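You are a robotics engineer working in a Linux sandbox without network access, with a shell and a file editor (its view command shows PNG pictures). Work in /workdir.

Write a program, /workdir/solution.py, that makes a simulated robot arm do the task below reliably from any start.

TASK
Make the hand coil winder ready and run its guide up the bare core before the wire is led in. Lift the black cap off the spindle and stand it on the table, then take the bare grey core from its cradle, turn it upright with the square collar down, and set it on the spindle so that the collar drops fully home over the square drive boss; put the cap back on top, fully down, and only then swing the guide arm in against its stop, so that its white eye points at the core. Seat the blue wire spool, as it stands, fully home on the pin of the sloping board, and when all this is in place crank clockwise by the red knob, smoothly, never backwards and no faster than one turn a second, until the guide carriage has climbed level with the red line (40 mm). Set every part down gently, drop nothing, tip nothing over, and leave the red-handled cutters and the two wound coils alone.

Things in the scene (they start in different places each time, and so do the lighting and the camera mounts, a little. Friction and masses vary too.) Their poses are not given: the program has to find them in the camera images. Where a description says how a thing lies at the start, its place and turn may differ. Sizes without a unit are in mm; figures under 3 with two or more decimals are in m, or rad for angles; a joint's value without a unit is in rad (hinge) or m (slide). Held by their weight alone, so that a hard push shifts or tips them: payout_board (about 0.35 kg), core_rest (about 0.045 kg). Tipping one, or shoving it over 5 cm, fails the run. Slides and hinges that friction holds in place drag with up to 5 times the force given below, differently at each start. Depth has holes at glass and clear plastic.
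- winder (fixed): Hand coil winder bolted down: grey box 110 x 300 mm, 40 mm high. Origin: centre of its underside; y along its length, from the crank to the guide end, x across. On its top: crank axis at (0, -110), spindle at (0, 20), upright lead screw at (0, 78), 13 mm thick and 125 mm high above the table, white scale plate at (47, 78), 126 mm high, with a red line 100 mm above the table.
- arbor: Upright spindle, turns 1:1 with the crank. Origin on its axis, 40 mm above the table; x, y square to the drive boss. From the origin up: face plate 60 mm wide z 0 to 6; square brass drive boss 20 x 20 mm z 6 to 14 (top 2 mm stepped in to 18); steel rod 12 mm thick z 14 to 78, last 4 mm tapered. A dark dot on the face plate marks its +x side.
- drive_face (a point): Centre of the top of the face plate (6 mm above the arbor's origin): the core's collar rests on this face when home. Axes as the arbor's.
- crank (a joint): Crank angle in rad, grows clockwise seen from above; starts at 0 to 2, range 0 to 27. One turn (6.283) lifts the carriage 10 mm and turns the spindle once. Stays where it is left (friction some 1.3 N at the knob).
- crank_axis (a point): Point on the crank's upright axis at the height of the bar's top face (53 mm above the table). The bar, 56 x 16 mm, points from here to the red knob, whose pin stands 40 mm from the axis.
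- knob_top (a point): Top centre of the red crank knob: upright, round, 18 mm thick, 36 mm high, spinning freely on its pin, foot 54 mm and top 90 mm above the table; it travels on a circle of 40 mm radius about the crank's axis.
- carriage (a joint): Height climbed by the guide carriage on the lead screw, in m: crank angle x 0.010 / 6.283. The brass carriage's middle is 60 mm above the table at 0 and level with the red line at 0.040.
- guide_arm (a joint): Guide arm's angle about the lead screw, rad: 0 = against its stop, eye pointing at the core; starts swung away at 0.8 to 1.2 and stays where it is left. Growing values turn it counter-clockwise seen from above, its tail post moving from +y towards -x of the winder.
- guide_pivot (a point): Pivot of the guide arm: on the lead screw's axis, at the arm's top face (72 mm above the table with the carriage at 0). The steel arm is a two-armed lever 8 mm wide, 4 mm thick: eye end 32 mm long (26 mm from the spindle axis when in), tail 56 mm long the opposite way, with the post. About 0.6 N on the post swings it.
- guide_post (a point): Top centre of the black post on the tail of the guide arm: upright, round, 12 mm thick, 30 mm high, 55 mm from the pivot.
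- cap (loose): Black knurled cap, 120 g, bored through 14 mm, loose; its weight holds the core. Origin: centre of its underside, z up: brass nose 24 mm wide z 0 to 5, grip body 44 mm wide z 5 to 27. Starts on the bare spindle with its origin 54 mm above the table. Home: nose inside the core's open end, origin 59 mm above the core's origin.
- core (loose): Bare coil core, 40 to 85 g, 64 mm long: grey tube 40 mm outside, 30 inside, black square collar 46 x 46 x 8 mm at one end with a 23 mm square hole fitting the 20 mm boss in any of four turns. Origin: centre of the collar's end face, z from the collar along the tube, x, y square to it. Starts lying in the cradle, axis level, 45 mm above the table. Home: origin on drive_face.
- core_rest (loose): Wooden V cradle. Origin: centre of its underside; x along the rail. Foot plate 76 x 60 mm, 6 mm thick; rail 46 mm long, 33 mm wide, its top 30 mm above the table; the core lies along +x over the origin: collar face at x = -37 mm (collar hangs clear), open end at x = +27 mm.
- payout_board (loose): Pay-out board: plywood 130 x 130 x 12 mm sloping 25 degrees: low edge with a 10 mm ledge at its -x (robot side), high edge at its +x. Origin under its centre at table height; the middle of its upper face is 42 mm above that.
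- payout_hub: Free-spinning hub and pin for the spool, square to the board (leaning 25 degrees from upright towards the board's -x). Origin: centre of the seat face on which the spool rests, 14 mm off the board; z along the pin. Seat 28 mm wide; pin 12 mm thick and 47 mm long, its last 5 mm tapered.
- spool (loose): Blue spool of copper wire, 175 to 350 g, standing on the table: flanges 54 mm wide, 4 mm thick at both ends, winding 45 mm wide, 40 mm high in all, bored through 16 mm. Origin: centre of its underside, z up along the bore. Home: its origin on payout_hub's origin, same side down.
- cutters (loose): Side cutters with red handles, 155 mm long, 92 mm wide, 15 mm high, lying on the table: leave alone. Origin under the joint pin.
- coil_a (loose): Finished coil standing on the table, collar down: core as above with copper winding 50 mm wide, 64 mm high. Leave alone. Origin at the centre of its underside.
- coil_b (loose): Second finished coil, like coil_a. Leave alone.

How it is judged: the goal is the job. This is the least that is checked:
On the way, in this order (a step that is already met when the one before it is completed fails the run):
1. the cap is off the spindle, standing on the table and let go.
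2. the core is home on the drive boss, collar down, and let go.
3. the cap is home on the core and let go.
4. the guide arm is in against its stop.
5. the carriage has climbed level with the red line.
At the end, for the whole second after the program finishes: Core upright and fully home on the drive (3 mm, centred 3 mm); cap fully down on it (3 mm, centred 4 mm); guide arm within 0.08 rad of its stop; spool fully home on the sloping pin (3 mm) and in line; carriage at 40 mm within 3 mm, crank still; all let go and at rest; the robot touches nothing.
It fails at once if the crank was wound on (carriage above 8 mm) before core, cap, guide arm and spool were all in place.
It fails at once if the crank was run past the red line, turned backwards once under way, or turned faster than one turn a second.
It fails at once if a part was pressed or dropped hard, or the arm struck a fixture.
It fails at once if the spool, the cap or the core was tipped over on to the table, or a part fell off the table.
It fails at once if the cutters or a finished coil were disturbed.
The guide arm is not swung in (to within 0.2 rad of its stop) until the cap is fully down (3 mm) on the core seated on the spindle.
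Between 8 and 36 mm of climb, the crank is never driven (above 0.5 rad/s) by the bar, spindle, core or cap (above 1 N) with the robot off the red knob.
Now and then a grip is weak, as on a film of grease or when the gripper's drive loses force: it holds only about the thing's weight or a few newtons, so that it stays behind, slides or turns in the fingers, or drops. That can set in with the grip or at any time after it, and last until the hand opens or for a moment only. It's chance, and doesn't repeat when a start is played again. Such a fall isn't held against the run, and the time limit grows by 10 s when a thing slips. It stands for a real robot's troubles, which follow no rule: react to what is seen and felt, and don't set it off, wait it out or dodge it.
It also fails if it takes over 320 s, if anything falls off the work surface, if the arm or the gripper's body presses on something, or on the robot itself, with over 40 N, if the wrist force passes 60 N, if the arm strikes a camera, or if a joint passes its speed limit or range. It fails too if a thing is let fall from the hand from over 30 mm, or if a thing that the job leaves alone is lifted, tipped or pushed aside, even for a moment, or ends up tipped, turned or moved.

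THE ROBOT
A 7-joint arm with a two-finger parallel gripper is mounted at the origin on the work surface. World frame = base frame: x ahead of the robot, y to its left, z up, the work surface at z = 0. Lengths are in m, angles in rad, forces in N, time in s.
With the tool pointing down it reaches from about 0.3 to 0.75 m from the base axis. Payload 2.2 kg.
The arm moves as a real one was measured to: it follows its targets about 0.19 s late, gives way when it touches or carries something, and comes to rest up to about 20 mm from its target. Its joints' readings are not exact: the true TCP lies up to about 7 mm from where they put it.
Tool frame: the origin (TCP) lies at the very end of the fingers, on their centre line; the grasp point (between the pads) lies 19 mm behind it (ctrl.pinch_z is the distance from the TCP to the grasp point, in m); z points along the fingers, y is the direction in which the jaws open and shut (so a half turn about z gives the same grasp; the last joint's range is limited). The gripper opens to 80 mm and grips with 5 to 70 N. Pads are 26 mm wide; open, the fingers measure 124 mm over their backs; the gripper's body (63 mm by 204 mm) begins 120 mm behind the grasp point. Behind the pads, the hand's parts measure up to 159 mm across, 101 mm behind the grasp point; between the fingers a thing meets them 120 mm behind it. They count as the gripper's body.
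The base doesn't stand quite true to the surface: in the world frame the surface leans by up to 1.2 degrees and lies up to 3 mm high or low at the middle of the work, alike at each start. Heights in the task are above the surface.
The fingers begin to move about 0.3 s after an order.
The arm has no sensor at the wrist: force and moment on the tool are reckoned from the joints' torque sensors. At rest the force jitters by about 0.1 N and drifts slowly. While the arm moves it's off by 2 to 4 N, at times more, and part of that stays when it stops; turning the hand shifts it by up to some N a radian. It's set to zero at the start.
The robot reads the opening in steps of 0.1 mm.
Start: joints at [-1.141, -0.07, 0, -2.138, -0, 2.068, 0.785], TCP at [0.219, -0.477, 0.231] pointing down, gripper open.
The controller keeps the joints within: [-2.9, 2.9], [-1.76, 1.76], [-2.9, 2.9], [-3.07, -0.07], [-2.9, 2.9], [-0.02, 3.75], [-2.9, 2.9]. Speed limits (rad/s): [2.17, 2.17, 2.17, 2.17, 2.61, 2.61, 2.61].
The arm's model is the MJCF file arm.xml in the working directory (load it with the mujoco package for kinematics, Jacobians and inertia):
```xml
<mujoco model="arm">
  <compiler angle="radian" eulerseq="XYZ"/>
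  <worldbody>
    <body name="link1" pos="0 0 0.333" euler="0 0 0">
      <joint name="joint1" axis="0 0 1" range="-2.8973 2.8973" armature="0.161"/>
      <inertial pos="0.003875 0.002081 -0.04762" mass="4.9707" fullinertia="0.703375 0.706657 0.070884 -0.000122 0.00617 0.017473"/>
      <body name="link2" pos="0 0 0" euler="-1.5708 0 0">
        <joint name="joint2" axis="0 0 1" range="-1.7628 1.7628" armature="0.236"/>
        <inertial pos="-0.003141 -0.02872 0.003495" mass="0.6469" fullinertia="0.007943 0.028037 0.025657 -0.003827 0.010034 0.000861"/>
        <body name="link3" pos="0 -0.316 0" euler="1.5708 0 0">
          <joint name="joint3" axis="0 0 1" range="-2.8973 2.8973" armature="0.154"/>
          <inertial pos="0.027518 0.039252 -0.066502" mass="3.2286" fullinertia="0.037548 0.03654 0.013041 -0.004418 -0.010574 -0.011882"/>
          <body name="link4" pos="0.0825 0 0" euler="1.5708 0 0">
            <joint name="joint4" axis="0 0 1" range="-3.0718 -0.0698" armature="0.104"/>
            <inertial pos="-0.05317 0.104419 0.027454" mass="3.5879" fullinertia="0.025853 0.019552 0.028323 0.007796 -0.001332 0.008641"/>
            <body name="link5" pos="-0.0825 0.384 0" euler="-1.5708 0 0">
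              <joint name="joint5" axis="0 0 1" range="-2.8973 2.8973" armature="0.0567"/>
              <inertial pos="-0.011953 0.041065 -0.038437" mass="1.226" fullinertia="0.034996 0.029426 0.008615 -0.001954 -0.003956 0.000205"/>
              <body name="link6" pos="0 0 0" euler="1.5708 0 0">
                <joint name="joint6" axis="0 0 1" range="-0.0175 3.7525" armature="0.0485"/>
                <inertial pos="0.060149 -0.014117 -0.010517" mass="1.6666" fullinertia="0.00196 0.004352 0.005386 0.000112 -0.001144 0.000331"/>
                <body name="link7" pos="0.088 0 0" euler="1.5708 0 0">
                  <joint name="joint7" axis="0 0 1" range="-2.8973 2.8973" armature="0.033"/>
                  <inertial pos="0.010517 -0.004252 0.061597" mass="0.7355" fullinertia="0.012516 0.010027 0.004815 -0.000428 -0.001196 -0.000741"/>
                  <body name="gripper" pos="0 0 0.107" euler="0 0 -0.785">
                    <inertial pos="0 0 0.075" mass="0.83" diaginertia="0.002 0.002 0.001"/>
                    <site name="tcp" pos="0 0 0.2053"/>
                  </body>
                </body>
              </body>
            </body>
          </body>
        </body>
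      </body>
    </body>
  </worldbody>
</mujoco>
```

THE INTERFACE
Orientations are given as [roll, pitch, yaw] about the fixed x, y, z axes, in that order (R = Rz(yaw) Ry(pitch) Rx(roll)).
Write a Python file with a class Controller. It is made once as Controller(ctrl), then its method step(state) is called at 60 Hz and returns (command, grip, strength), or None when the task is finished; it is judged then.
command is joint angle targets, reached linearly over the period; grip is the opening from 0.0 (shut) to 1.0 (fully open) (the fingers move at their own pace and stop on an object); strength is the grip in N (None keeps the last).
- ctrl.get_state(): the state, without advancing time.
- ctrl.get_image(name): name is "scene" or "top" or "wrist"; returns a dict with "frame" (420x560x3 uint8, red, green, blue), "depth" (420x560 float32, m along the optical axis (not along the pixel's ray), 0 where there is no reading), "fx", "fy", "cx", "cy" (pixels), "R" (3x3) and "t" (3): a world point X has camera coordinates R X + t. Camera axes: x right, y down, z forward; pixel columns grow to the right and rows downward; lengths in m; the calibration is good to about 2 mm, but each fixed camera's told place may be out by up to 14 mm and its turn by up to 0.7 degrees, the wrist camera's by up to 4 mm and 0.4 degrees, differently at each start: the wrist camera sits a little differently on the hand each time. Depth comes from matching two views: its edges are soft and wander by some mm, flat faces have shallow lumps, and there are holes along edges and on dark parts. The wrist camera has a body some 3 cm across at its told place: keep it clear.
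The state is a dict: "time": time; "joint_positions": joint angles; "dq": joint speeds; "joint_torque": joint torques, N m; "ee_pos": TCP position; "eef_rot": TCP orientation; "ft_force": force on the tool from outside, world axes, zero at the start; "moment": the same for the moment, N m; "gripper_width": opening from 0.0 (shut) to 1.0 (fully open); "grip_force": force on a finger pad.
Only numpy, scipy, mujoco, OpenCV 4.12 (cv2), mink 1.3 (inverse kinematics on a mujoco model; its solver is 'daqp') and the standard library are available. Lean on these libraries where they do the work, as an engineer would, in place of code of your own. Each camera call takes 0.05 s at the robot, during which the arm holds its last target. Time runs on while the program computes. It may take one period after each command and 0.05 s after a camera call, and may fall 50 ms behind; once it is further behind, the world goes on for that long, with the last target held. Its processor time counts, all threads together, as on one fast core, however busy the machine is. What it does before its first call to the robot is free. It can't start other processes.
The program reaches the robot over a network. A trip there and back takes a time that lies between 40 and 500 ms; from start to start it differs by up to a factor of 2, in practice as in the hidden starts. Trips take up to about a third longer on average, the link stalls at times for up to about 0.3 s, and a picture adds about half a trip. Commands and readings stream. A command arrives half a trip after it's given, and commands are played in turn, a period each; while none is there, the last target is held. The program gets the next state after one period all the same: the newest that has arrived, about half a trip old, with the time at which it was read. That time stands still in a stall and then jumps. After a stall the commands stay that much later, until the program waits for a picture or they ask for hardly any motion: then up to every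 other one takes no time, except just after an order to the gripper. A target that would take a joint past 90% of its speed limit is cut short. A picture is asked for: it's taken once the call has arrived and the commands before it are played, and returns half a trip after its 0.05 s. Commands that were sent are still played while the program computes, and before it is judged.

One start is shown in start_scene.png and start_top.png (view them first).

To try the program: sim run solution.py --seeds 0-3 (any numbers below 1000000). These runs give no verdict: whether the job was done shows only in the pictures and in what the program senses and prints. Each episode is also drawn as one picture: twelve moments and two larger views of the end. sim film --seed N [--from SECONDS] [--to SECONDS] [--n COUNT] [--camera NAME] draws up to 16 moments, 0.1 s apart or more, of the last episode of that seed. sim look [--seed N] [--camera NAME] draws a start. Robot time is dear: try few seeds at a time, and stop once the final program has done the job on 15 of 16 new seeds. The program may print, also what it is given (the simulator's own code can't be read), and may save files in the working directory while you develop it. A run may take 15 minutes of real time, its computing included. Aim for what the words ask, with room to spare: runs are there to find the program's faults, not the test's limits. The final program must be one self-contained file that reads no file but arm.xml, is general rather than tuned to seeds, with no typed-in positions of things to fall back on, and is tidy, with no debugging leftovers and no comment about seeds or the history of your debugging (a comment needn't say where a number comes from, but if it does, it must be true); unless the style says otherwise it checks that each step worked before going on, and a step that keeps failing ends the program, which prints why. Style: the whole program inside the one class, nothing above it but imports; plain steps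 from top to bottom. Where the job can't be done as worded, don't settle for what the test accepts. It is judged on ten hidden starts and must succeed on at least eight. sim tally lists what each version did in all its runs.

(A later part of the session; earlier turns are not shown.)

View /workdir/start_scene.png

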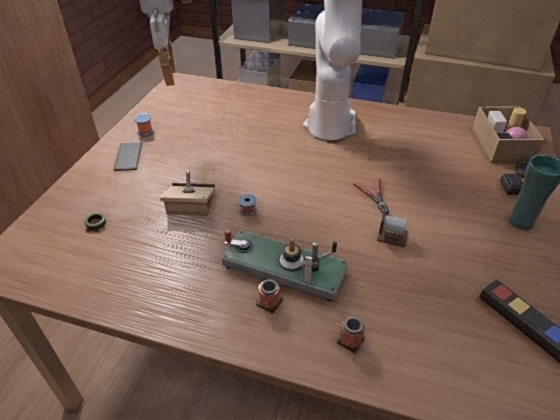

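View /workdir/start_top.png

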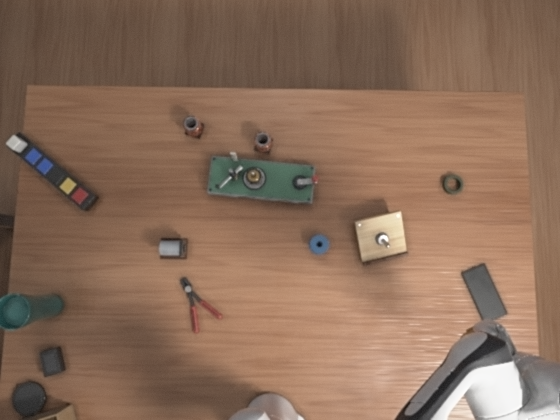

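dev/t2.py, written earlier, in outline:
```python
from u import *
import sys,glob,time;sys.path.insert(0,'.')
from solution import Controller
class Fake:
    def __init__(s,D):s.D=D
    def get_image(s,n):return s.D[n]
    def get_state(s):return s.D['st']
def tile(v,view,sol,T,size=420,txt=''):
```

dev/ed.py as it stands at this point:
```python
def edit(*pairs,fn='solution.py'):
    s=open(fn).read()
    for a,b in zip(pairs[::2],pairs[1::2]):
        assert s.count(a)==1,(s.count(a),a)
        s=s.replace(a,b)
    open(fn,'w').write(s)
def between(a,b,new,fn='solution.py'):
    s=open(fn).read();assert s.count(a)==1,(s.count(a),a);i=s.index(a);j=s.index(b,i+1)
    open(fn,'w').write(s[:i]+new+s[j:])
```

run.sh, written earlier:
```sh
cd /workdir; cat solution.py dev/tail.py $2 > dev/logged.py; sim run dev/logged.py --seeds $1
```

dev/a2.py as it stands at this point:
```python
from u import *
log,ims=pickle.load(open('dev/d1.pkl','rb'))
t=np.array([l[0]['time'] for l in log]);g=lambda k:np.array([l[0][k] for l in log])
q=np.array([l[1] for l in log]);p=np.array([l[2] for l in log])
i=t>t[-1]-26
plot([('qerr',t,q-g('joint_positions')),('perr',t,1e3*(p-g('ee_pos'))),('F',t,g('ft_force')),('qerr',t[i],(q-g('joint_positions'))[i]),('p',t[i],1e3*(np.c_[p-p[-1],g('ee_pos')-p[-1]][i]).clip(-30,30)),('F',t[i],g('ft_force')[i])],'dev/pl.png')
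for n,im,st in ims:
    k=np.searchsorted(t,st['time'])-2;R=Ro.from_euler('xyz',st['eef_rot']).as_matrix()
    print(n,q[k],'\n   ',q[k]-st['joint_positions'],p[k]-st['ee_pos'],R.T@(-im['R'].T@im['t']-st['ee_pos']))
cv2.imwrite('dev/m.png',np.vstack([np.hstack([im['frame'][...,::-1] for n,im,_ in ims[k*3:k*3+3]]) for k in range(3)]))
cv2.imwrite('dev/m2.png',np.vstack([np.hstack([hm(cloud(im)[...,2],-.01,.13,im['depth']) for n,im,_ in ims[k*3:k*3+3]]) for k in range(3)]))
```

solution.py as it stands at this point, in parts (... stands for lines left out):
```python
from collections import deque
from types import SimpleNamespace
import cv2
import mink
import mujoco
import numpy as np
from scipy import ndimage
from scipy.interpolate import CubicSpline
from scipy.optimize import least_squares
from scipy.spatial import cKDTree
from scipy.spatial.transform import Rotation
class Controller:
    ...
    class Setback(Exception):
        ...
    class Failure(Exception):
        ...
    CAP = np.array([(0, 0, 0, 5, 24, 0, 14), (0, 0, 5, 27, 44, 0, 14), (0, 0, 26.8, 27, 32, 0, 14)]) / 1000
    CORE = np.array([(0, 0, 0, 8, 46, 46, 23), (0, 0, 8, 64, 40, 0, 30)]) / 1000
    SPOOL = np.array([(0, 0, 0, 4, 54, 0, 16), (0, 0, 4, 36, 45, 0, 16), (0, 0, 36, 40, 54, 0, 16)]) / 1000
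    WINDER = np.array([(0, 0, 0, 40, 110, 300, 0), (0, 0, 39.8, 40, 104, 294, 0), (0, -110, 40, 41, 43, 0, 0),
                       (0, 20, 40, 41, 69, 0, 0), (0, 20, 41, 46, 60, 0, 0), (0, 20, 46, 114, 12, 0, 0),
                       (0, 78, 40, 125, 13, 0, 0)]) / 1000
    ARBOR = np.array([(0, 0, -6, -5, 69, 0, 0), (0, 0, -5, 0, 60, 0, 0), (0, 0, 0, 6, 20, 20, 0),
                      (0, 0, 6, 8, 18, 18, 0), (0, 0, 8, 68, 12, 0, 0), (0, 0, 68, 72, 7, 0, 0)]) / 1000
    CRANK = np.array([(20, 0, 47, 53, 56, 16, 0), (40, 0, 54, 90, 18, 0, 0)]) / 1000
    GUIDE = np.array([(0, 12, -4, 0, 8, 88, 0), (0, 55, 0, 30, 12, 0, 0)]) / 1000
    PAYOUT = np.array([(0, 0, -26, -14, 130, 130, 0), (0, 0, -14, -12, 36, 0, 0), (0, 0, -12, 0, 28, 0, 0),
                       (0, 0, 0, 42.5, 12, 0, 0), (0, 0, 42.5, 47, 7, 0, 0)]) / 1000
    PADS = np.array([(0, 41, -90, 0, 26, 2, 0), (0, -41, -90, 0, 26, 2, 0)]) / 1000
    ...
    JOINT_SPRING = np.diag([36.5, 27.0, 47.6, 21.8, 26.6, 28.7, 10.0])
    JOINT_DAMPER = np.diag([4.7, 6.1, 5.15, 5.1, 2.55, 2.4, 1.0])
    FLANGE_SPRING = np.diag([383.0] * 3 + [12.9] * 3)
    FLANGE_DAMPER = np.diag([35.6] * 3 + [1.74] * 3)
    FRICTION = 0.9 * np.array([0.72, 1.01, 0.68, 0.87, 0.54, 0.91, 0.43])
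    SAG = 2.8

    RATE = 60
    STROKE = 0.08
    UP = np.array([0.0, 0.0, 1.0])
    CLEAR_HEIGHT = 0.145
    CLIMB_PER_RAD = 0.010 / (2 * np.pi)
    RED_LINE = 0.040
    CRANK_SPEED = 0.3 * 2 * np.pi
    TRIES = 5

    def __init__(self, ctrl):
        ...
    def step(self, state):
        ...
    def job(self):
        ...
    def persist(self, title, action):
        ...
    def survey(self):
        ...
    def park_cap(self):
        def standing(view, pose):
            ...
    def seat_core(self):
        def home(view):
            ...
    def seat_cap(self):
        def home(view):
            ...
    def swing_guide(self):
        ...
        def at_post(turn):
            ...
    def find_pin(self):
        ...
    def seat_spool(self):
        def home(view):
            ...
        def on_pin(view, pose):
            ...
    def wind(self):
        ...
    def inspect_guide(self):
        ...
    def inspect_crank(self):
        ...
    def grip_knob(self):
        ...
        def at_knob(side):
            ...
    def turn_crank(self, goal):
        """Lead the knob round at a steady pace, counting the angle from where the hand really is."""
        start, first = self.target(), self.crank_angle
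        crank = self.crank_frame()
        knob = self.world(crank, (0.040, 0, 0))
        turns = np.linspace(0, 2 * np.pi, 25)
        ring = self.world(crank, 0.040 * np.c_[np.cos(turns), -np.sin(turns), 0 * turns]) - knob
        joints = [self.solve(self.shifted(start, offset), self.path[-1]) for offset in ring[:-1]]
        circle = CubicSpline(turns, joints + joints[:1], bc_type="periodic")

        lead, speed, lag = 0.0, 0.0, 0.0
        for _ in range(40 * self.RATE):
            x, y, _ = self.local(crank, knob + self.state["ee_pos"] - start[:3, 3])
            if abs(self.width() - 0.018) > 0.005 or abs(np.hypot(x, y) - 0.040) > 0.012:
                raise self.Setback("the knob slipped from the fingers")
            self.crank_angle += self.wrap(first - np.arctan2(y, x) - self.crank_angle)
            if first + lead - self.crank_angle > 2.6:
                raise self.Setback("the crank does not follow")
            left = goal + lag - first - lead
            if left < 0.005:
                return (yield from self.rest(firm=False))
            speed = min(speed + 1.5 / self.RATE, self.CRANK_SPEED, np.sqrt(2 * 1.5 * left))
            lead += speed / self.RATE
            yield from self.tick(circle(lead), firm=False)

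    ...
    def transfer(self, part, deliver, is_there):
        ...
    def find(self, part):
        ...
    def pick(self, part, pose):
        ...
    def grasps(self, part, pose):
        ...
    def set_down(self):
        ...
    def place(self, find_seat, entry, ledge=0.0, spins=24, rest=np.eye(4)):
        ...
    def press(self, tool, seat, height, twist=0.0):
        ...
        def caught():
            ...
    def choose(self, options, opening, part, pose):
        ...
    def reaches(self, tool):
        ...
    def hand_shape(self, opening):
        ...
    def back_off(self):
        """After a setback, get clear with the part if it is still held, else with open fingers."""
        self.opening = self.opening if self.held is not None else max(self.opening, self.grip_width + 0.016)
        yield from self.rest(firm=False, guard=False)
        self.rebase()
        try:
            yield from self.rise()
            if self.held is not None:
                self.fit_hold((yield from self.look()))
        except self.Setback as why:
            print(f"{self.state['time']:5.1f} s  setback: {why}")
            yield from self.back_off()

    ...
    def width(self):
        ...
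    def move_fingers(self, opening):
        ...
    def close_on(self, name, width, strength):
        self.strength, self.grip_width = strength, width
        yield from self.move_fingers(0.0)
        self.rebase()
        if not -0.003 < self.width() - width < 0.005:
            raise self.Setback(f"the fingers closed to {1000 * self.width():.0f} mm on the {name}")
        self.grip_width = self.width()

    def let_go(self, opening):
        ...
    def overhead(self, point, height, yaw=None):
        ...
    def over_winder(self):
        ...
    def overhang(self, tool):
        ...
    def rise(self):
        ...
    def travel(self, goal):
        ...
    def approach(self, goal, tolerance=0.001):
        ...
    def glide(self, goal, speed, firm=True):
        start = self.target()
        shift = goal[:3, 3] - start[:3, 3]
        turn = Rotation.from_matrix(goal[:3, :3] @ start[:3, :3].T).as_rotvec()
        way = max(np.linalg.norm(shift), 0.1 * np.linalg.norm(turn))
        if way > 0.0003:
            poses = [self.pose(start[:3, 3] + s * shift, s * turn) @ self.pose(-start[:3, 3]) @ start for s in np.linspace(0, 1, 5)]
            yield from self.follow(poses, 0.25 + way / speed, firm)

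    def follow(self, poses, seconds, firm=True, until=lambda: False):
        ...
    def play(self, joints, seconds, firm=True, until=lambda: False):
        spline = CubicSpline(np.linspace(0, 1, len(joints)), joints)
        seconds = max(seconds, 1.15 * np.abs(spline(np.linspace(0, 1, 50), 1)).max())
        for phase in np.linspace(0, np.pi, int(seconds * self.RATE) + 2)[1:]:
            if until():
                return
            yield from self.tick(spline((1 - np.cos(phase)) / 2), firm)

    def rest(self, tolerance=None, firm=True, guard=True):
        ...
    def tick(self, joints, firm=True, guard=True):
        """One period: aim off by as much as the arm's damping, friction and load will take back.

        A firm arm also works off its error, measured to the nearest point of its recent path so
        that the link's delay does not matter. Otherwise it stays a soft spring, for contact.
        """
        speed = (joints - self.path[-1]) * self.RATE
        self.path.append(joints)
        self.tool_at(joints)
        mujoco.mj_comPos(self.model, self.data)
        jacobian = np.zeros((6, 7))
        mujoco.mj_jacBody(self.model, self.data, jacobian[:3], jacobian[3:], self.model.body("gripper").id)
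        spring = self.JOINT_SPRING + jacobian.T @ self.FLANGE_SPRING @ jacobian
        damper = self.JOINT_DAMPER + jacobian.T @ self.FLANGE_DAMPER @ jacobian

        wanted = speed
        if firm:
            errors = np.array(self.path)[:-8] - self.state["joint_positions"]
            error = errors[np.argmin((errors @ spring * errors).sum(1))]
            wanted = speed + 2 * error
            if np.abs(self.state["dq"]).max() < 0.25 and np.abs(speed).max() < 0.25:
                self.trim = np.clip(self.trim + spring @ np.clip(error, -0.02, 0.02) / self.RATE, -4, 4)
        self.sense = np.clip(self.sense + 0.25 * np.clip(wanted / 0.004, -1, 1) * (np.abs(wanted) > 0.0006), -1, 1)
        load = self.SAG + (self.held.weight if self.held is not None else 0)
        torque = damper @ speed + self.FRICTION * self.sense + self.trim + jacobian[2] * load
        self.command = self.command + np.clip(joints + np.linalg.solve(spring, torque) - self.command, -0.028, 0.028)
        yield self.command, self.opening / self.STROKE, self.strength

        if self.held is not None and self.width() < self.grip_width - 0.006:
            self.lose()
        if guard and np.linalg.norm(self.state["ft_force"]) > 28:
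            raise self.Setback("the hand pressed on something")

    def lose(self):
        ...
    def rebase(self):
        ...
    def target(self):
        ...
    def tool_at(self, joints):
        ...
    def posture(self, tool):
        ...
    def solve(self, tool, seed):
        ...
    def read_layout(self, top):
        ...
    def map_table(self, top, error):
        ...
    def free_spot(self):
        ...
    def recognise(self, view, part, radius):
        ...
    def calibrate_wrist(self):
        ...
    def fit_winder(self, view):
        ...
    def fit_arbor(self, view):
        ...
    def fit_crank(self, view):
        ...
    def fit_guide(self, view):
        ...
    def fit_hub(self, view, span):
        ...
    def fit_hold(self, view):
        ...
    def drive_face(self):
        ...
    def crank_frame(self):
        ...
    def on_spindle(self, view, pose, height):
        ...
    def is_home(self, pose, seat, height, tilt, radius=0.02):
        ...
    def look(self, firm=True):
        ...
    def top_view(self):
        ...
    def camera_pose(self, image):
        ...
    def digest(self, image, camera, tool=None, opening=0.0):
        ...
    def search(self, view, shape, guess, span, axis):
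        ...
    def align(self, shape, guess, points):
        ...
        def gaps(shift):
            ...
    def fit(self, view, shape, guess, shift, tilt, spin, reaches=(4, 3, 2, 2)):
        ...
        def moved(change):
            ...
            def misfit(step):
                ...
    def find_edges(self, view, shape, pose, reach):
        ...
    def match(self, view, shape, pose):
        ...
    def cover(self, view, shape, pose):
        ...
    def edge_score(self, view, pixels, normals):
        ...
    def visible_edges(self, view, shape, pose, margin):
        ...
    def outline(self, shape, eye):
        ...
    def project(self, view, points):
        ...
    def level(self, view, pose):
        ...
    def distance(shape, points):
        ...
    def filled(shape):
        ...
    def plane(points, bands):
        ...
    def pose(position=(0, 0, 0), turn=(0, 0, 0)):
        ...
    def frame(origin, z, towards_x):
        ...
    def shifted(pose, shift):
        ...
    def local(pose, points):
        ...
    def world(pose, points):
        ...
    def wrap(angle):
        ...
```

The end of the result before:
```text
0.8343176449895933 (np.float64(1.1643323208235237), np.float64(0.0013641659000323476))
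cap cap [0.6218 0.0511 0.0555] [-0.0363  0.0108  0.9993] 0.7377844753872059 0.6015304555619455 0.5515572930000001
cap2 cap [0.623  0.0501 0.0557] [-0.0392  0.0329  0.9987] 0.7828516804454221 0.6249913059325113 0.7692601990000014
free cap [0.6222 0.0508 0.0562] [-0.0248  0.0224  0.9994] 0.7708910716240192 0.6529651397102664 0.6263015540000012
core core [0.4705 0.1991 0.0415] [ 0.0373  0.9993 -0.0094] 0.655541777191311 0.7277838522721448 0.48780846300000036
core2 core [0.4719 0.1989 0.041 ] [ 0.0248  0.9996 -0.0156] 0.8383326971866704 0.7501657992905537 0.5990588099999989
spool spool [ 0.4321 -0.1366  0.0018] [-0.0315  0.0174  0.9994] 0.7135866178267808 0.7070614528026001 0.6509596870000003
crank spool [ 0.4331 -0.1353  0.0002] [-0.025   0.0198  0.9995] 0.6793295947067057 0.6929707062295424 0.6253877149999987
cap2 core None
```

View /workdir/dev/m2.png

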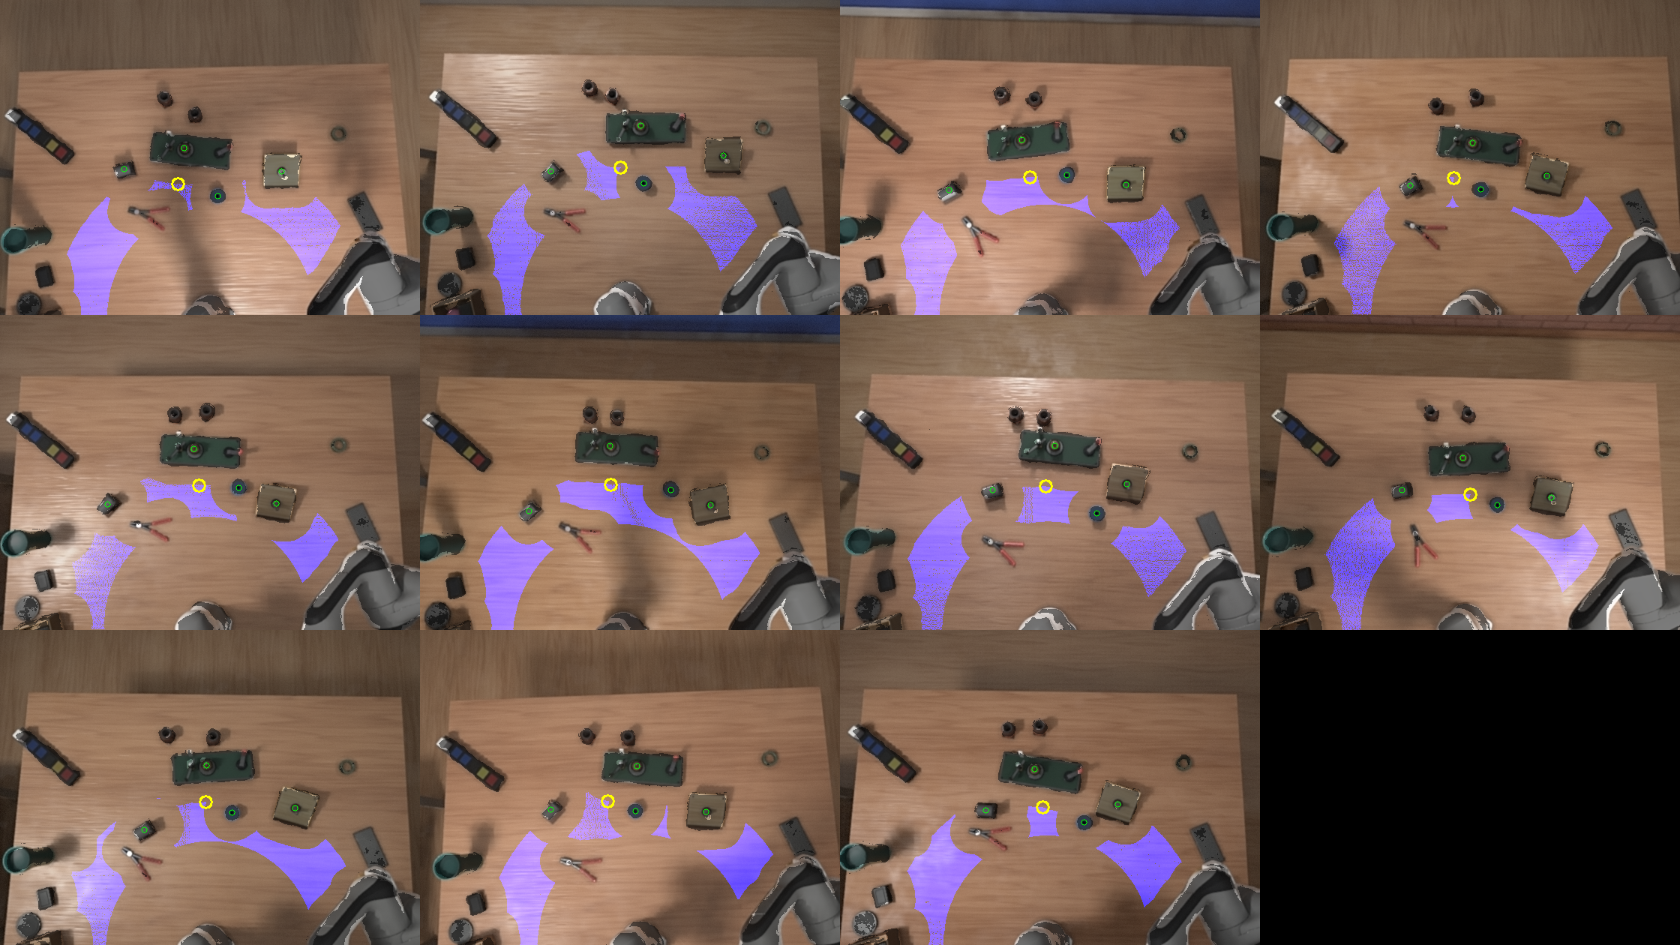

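```bash
cd /workdir; cat > dev/v.py <<'E'
from t2 import *
def load(k):
    L=pickle.load(open(f'dev/runs/{k}.pkl','rb'));c=Controller(Fake(None));c.mount,c.told_mount=L['mount']
    def view(i):
        n,im,st,_=L['ims'][i];im=dict(im,depth=(im['depth']/2e4).astype('f4'))
        if n!='wrist':return c.digest(dict(im,depth=cv2.medianBlur(im['depth'],3)),c.camera_pose(im))
        tool=c.camera_pose(im)@np.linalg.inv(c.told_mount);return c.digest(im,tool@c.mount,tool,st['gripper_width']*.08)
    return L,c,view
NAMES='CAP CORE SPOOL WINDER ARBOR CRANK GUIDE PAYOUT PADS'.split()
def nm(c,sh):return next((n for n in NAMES if getattr(c,n).shape==sh.shape and np.allclose(getattr(c,n),sh)),'?')
def fits(L,c):
    best={}
    for f in L['fits']:
        k=(f[0],nm(c,f[1]),f[5])
        if k not in best or f[4]>best[k][4] or f[5] not in('recognise','fit_hold'):best[k]=f
    return best
if __name__=='__main__':
    L,c,view=load(sys.argv[1]);mode=sys.argv[2];t0,t1=map(float,sys.argv[3:5]) if len(sys.argv)>3 else (0,999)
    if 'f' in mode or 't' in mode:
        o=[]
        for (i,n,fn),f in fits(L,c).items():
            t=L['ims'][i][2]['time']
            if not t0<=t<=t1 or n=='PADS':continue
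            T=f[3];H=np.linalg.inv(f[7])@T;G=np.linalg.inv(f[2])@T
            print(f'{i:2d} {t:5.1f} {n:6s} {fn:10s} sc {f[4]:.2f}',np.round(T[:3,3]*1e3,1),np.round(T[:3,2],3),f'yaw {np.arctan2(T[1,0],T[0,0]):.3f}',('hand',np.round(H[:3,3]*1e3,1),np.round(H[:3,2],3)) if fn=='fit_hold' else '')
            if 'f' in mode and n!='WINDER':o.append(tile(c,view(i),f[1],T,280,f'{i} {t:.0f}s {n} {fn} {f[4]:.2f}'))
        if o:sheet(o,n=6)
    if 'i' in mode:
        o=[]
        for i,(n,im,st,_) in enumerate(L['ims']):
            if t0<=st['time']<=t1:
                a=im['frame'][...,::-1].copy();cv2.putText(a,f"{i} {st['time']:.1f}",(3,20),0,.7,(0,255,255),2);o.append(a)
        sheet([cv2.resize(a,(420,315),interpolation=cv2.INTER_AREA) for a in o] if len(o)>9 else o,'dev/m2.png',4 if len(o)>9 else 3)
    log=[l for l in L['log'] if t0<=l[0]['time']<=t1];t=np.array([l[0]['time'] for l in log]);g=lambda k:np.array([l[0][k] for l in log])
    if 'p' in mode:
        P=np.array([c.tool_at(l[2])[:3,3] for l in log]);E=g('ee_pos');err=np.zeros_like(P)
        for k in range(len(P)):
            w=E[k]-P[max(0,k-45):k+1];err[k]=w[np.argmin((w*w).sum(1))]
        plot([('z',t,1e3*np.c_[P[:,2],E[:,2]]),('err',t,(1e3*err).clip(-8,8)),('F',t,g('ft_force')),('grip',t,np.c_[g('gripper_width')*80,g('grip_force'),[l[3]*80 for l in log]]),('trim',t,[l[5] for l in log]),('q',t,g('joint_positions'))],'dev/pl.png')
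    if 's' in mode:
        last=None
        for l in log:
            n='/'.join(x for x in l[7].split('/') if x not in('tick','play','follow'))
            if n!=last:print(f"{l[0]['time']:.1f}",n,np.round(l[0]['ee_pos']*1e3,1));last=n
E
time sh dev/run.sh 0
```

```text
seed 0: ran (60.82 s, 3.96 s of it while the program computed)
  peaks (forces smoothed over 0.04 s; joint_speed as a share of its limit): {'wrist_N': 3.97, 'joint_speed': 0.55}
  printed:
      5.8 s  done: survey the table
     15.5 s  setback: the fingers closed to 41 mm on the cap
     25.2 s  setback: the fingers closed to 40 mm on the cap
    /workdir/dev/runs/1449.pkl
     36.6 s  setback: the fingers closed to 40 mm on the cap
     47.2 s  setback: the fingers closed to 40 mm on the cap
     57.4 s  setback: the fingers closed to 41 mm on the cap
    Stopped at 59 s: could not stand the cap on the table in 5 tries
seed 0 drawn, picture: /workdir/pics/film_13_0.png
1 run

real	1m37.822s
user	0m0.023s
sys	0m0.024s
```

```bash
cd /workdir; python dev/v.py 1449 fips 0 27
```

View /workdir/dev/pl.png

View /workdir/dev/m2.png

```text
 2   5.6 WINDER fit_winder sc 0.70 [620.4  30.4   2. ] [-0.025  0.014  1.   ] yaw -0.157 
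 2   5.6 CRANK  fit_crank  sc 0.48 [603.5 -78.9   3. ] [-0.025  0.014  1.   ] yaw -1.057 
 3   8.8 CAP    recognise  sc 0.76 [621.8  51.2  55.4] [-0.029  0.009  1.   ] yaw -0.002 
 4  12.2 CAP    pick       sc 0.78 [621.3  50.7  55.4] [-0.033  0.012  0.999] yaw -0.002 
 5  19.1 CAP    recognise  sc 0.78 [622.   49.8  55.3] [-0.022  0.013  1.   ] yaw 0.000 
 6  21.9 CAP    pick       sc 0.74 [621.9  49.9  55.3] [-0.023  0.012  1.   ] yaw 0.000 
0.0 survey/travel [ 218.7 -477.   228.4]
3.7 survey/look/rest [576.6  32.5 180.1]
5.2 survey/look [582.4  43.7 180.3]
5.8 park_cap/transfer/find/travel [582.   43.9 180.1]
7.0 park_cap/transfer/find/look/rest [592.3  47.8 169. ]
8.4 park_cap/transfer/find/look [606.1  53.1 152.1]
8.8 park_cap/transfer/pick/travel [605.9  53.1 152. ]
10.6 park_cap/transfer/pick/travel/glide [615.2  53.  148.1]
10.9 park_cap/transfer/pick/look/rest [617.3  52.9 147. ]
11.8 park_cap/transfer/pick/look [619.4  52.1 132.2]
12.3 park_cap/transfer/pick/approach/glide [619.8  51.8 132.5]
14.0 park_cap/transfer/pick/approach/rest [620.9  51.   67.5]
14.5 park_cap/transfer/pick/close_on/move_fingers [621.5  50.8  61.5]
15.5 back_off/rest [621.8  50.8  61.7]
16.1 back_off/rise/glide [621.8  50.8  61.7]
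17.4 park_cap/transfer/find/travel [620.6  51.4 130.8]
17.9 park_cap/transfer/find/look/rest [616.4  50.3 147.7]
18.7 park_cap/transfer/find/look [612.6  38.2 149.7]
19.1 park_cap/transfer/pick/travel [612.9  39.1 149.7]
20.2 park_cap/transfer/pick/travel/glide [615.4  43.4 148.8]
20.6 park_cap/transfer/pick/look/rest [619.2  54.3 143.7]
21.5 park_cap/transfer/pick/look [619.8  50.7 130. ]
21.9 park_cap/transfer/pick/approach/glide [620.1  50.9 130.8]
23.6 park_cap/transfer/pick/approach/rest [621.8  50.   67.8]
24.1 park_cap/transfer/pick/close_on/move_fingers [622.2  50.   60.9]
25.2 back_off/rest [621.2  50.   61.1]
25.7 back_off/rise/glide [621.2  50.   61.1]
26.9 park_cap/transfer/find/travel [620.7  50.4 129.3]
```

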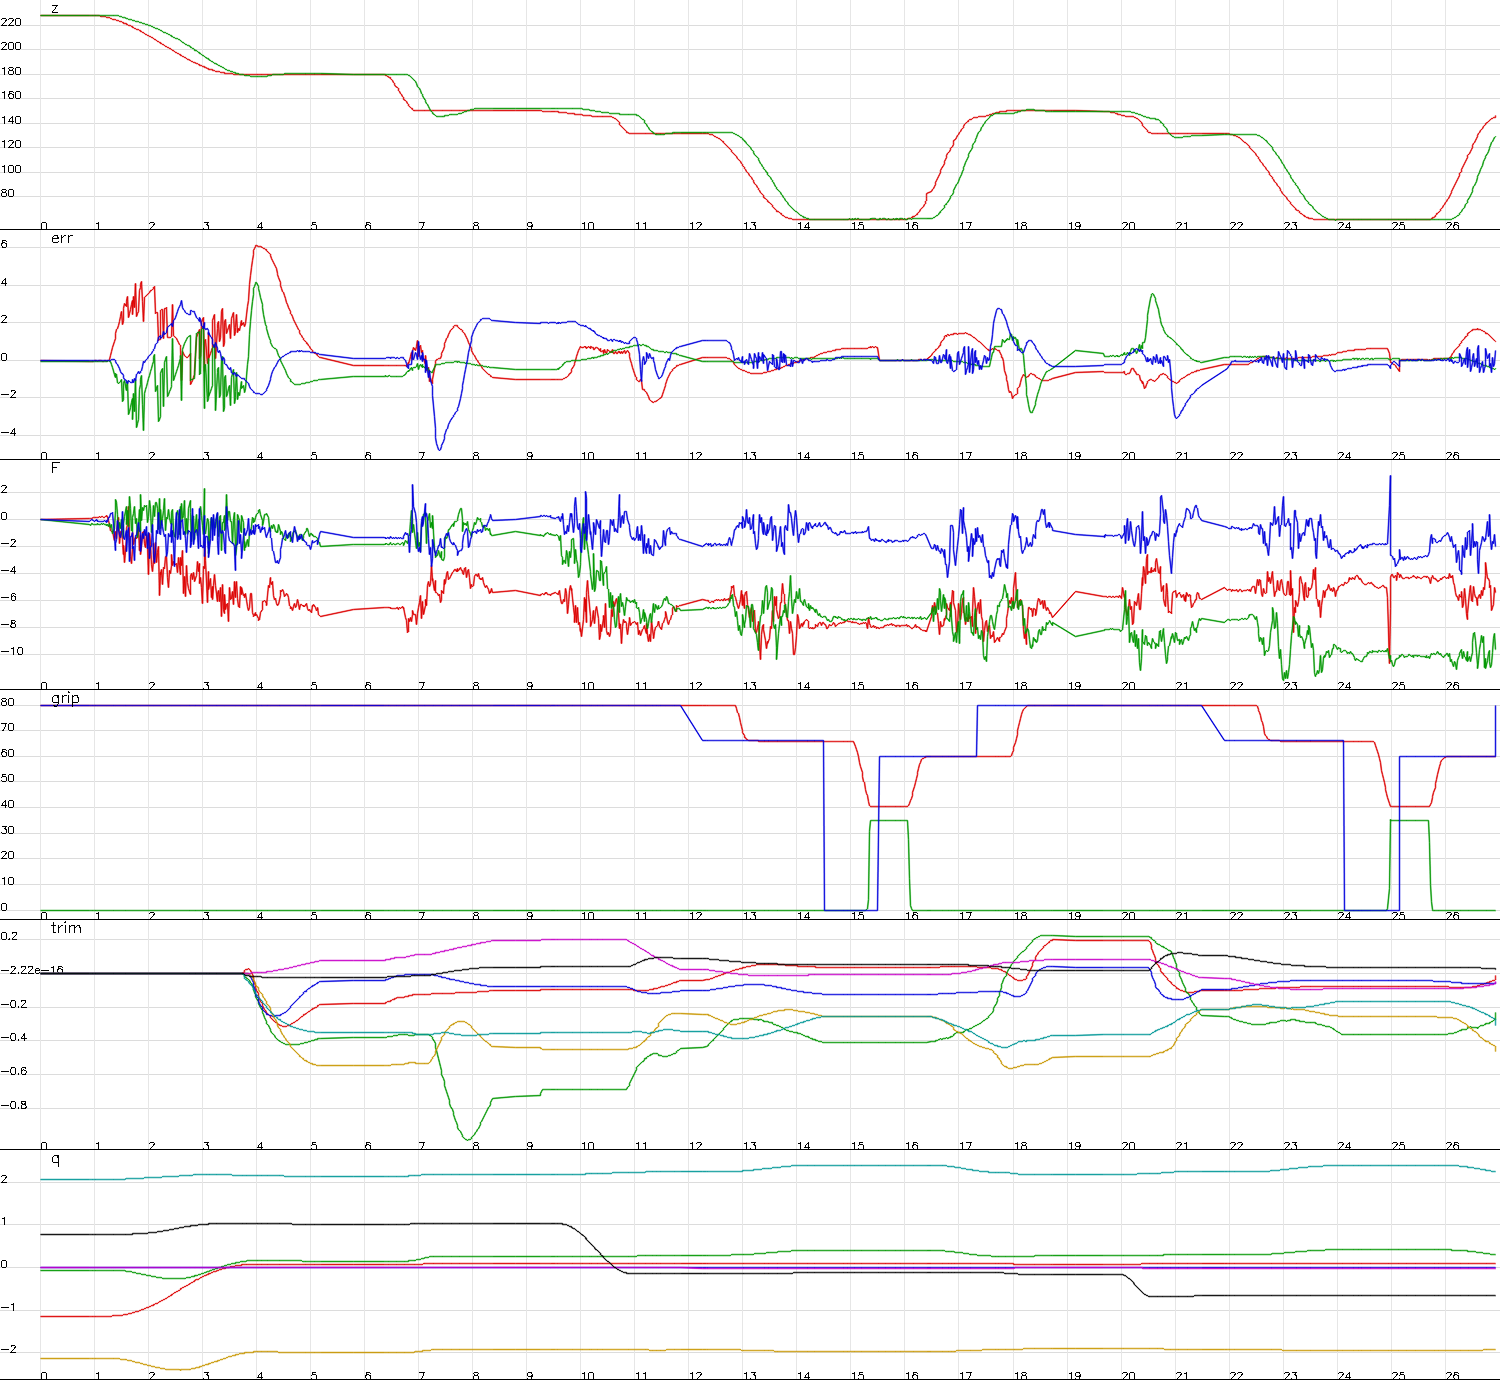

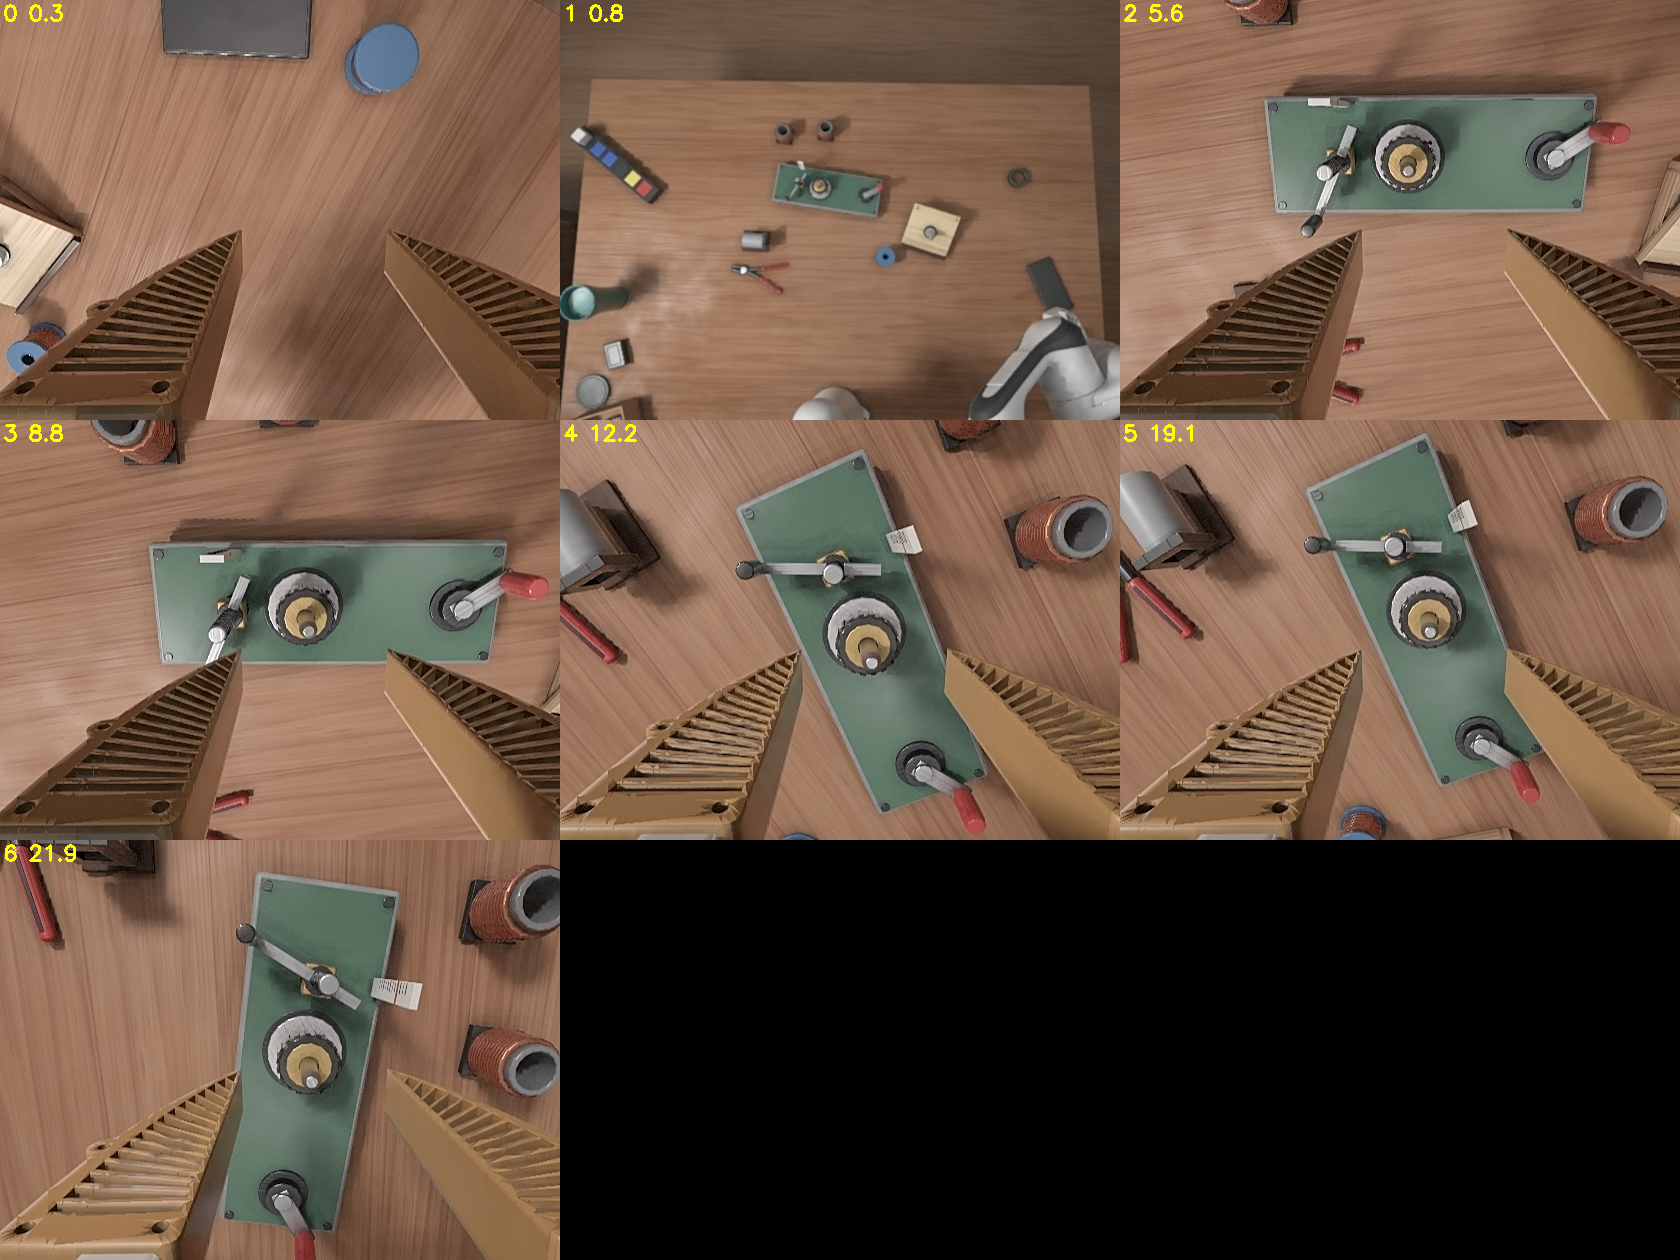

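```bash
cd /workdir; cat > /tmp/e.py <<'E'
import sys;sys.path.insert(0,'dev')
from ed import *
edit("if not -0.003 < self.width() - width < 0.005:","if not -0.003 - self.PAD_GIVE * strength < self.width() - width < 0.005:",
"    STROKE = 0.08\n","    STROKE = 0.08\n    PAD_GIVE = 0.0001\n",
"abs(self.width() - 0.018) > 0.005","self.width() < self.grip_width - 0.005",
"max(self.opening, self.grip_width + 0.016)","max(self.opening, min(self.grip_width + 0.022, self.STROKE))",
"""        self.path.append(joints)
        self.tool_at(joints)
        mujoco.mj_comPos(self.model, self.data)
""","""        acceleration = np.clip((joints - 2 * self.path[-1] + self.path[-2]) * self.RATE ** 2, -3, 3)
        self.path.append(joints)
        self.data.qpos[:] = joints
        mujoco.mj_fwdPosition(self.model, self.data)
        inertia = np.zeros(7)
        mujoco.mj_mulM(self.model, self.data, inertia, acceleration)
""",
"torque = damper @ speed","torque = inertia + damper @ speed",
"aim off by as much as the arm's damping,","aim off by as much as the arm's inertia, damping,",
"""        for phase in np.linspace(0, np.pi, int(seconds * self.RATE) + 2)[1:]:""","""        for share in np.linspace(0, 1, int(seconds * self.RATE) + 2)[1:]:""",
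"spline((1 - np.cos(phase)) / 2)","spline(share ** 3 * (10 - 15 * share + 6 * share ** 2))",
"max(seconds, 1.15 * np","max(seconds, 1.3 * np",
"0.25 + way / speed","0.4 + way / speed",
"> 28:","> 30:")
E
python /tmp/e.py; time sh dev/run.sh 0
```

```text
seed 0: ran (167.73 s, 7.12 s of it while the program computed)
  peaks (forces smoothed over 0.04 s; joint_speed as a share of its limit): {'wrist_N': 4.84, 'joint_speed': 0.58}
  printed:
      5.1 s  done: survey the table
     27.6 s  done: stand the cap on the table
    /workdir/dev/runs/1449.pkl
     60.5 s  done: set the core on the spindle
     88.3 s  done: put the cap back
    109.7 s  done: swing the guide arm in
    112.5 s  done: find the pay-out pin
    121.5 s  setback: the fingers closed to 42 mm on the spool
    132.1 s  setback: the fingers closed to 42 mm on the spool
    142.7 s  setback: the fingers closed to 42 mm on the spool
    153.2 s  setback: the fingers closed to 42 mm on the spool
    163.5 s  setback: the fingers closed to 43 mm on the spool
    Stopped at 166 s: could not seat the spool in 5 tries
seed 0 drawn, picture: /workdir/pics/film_14_0.png
1 run

real	4m41.659s
user	0m0.045s
sys	0m0.012s
```

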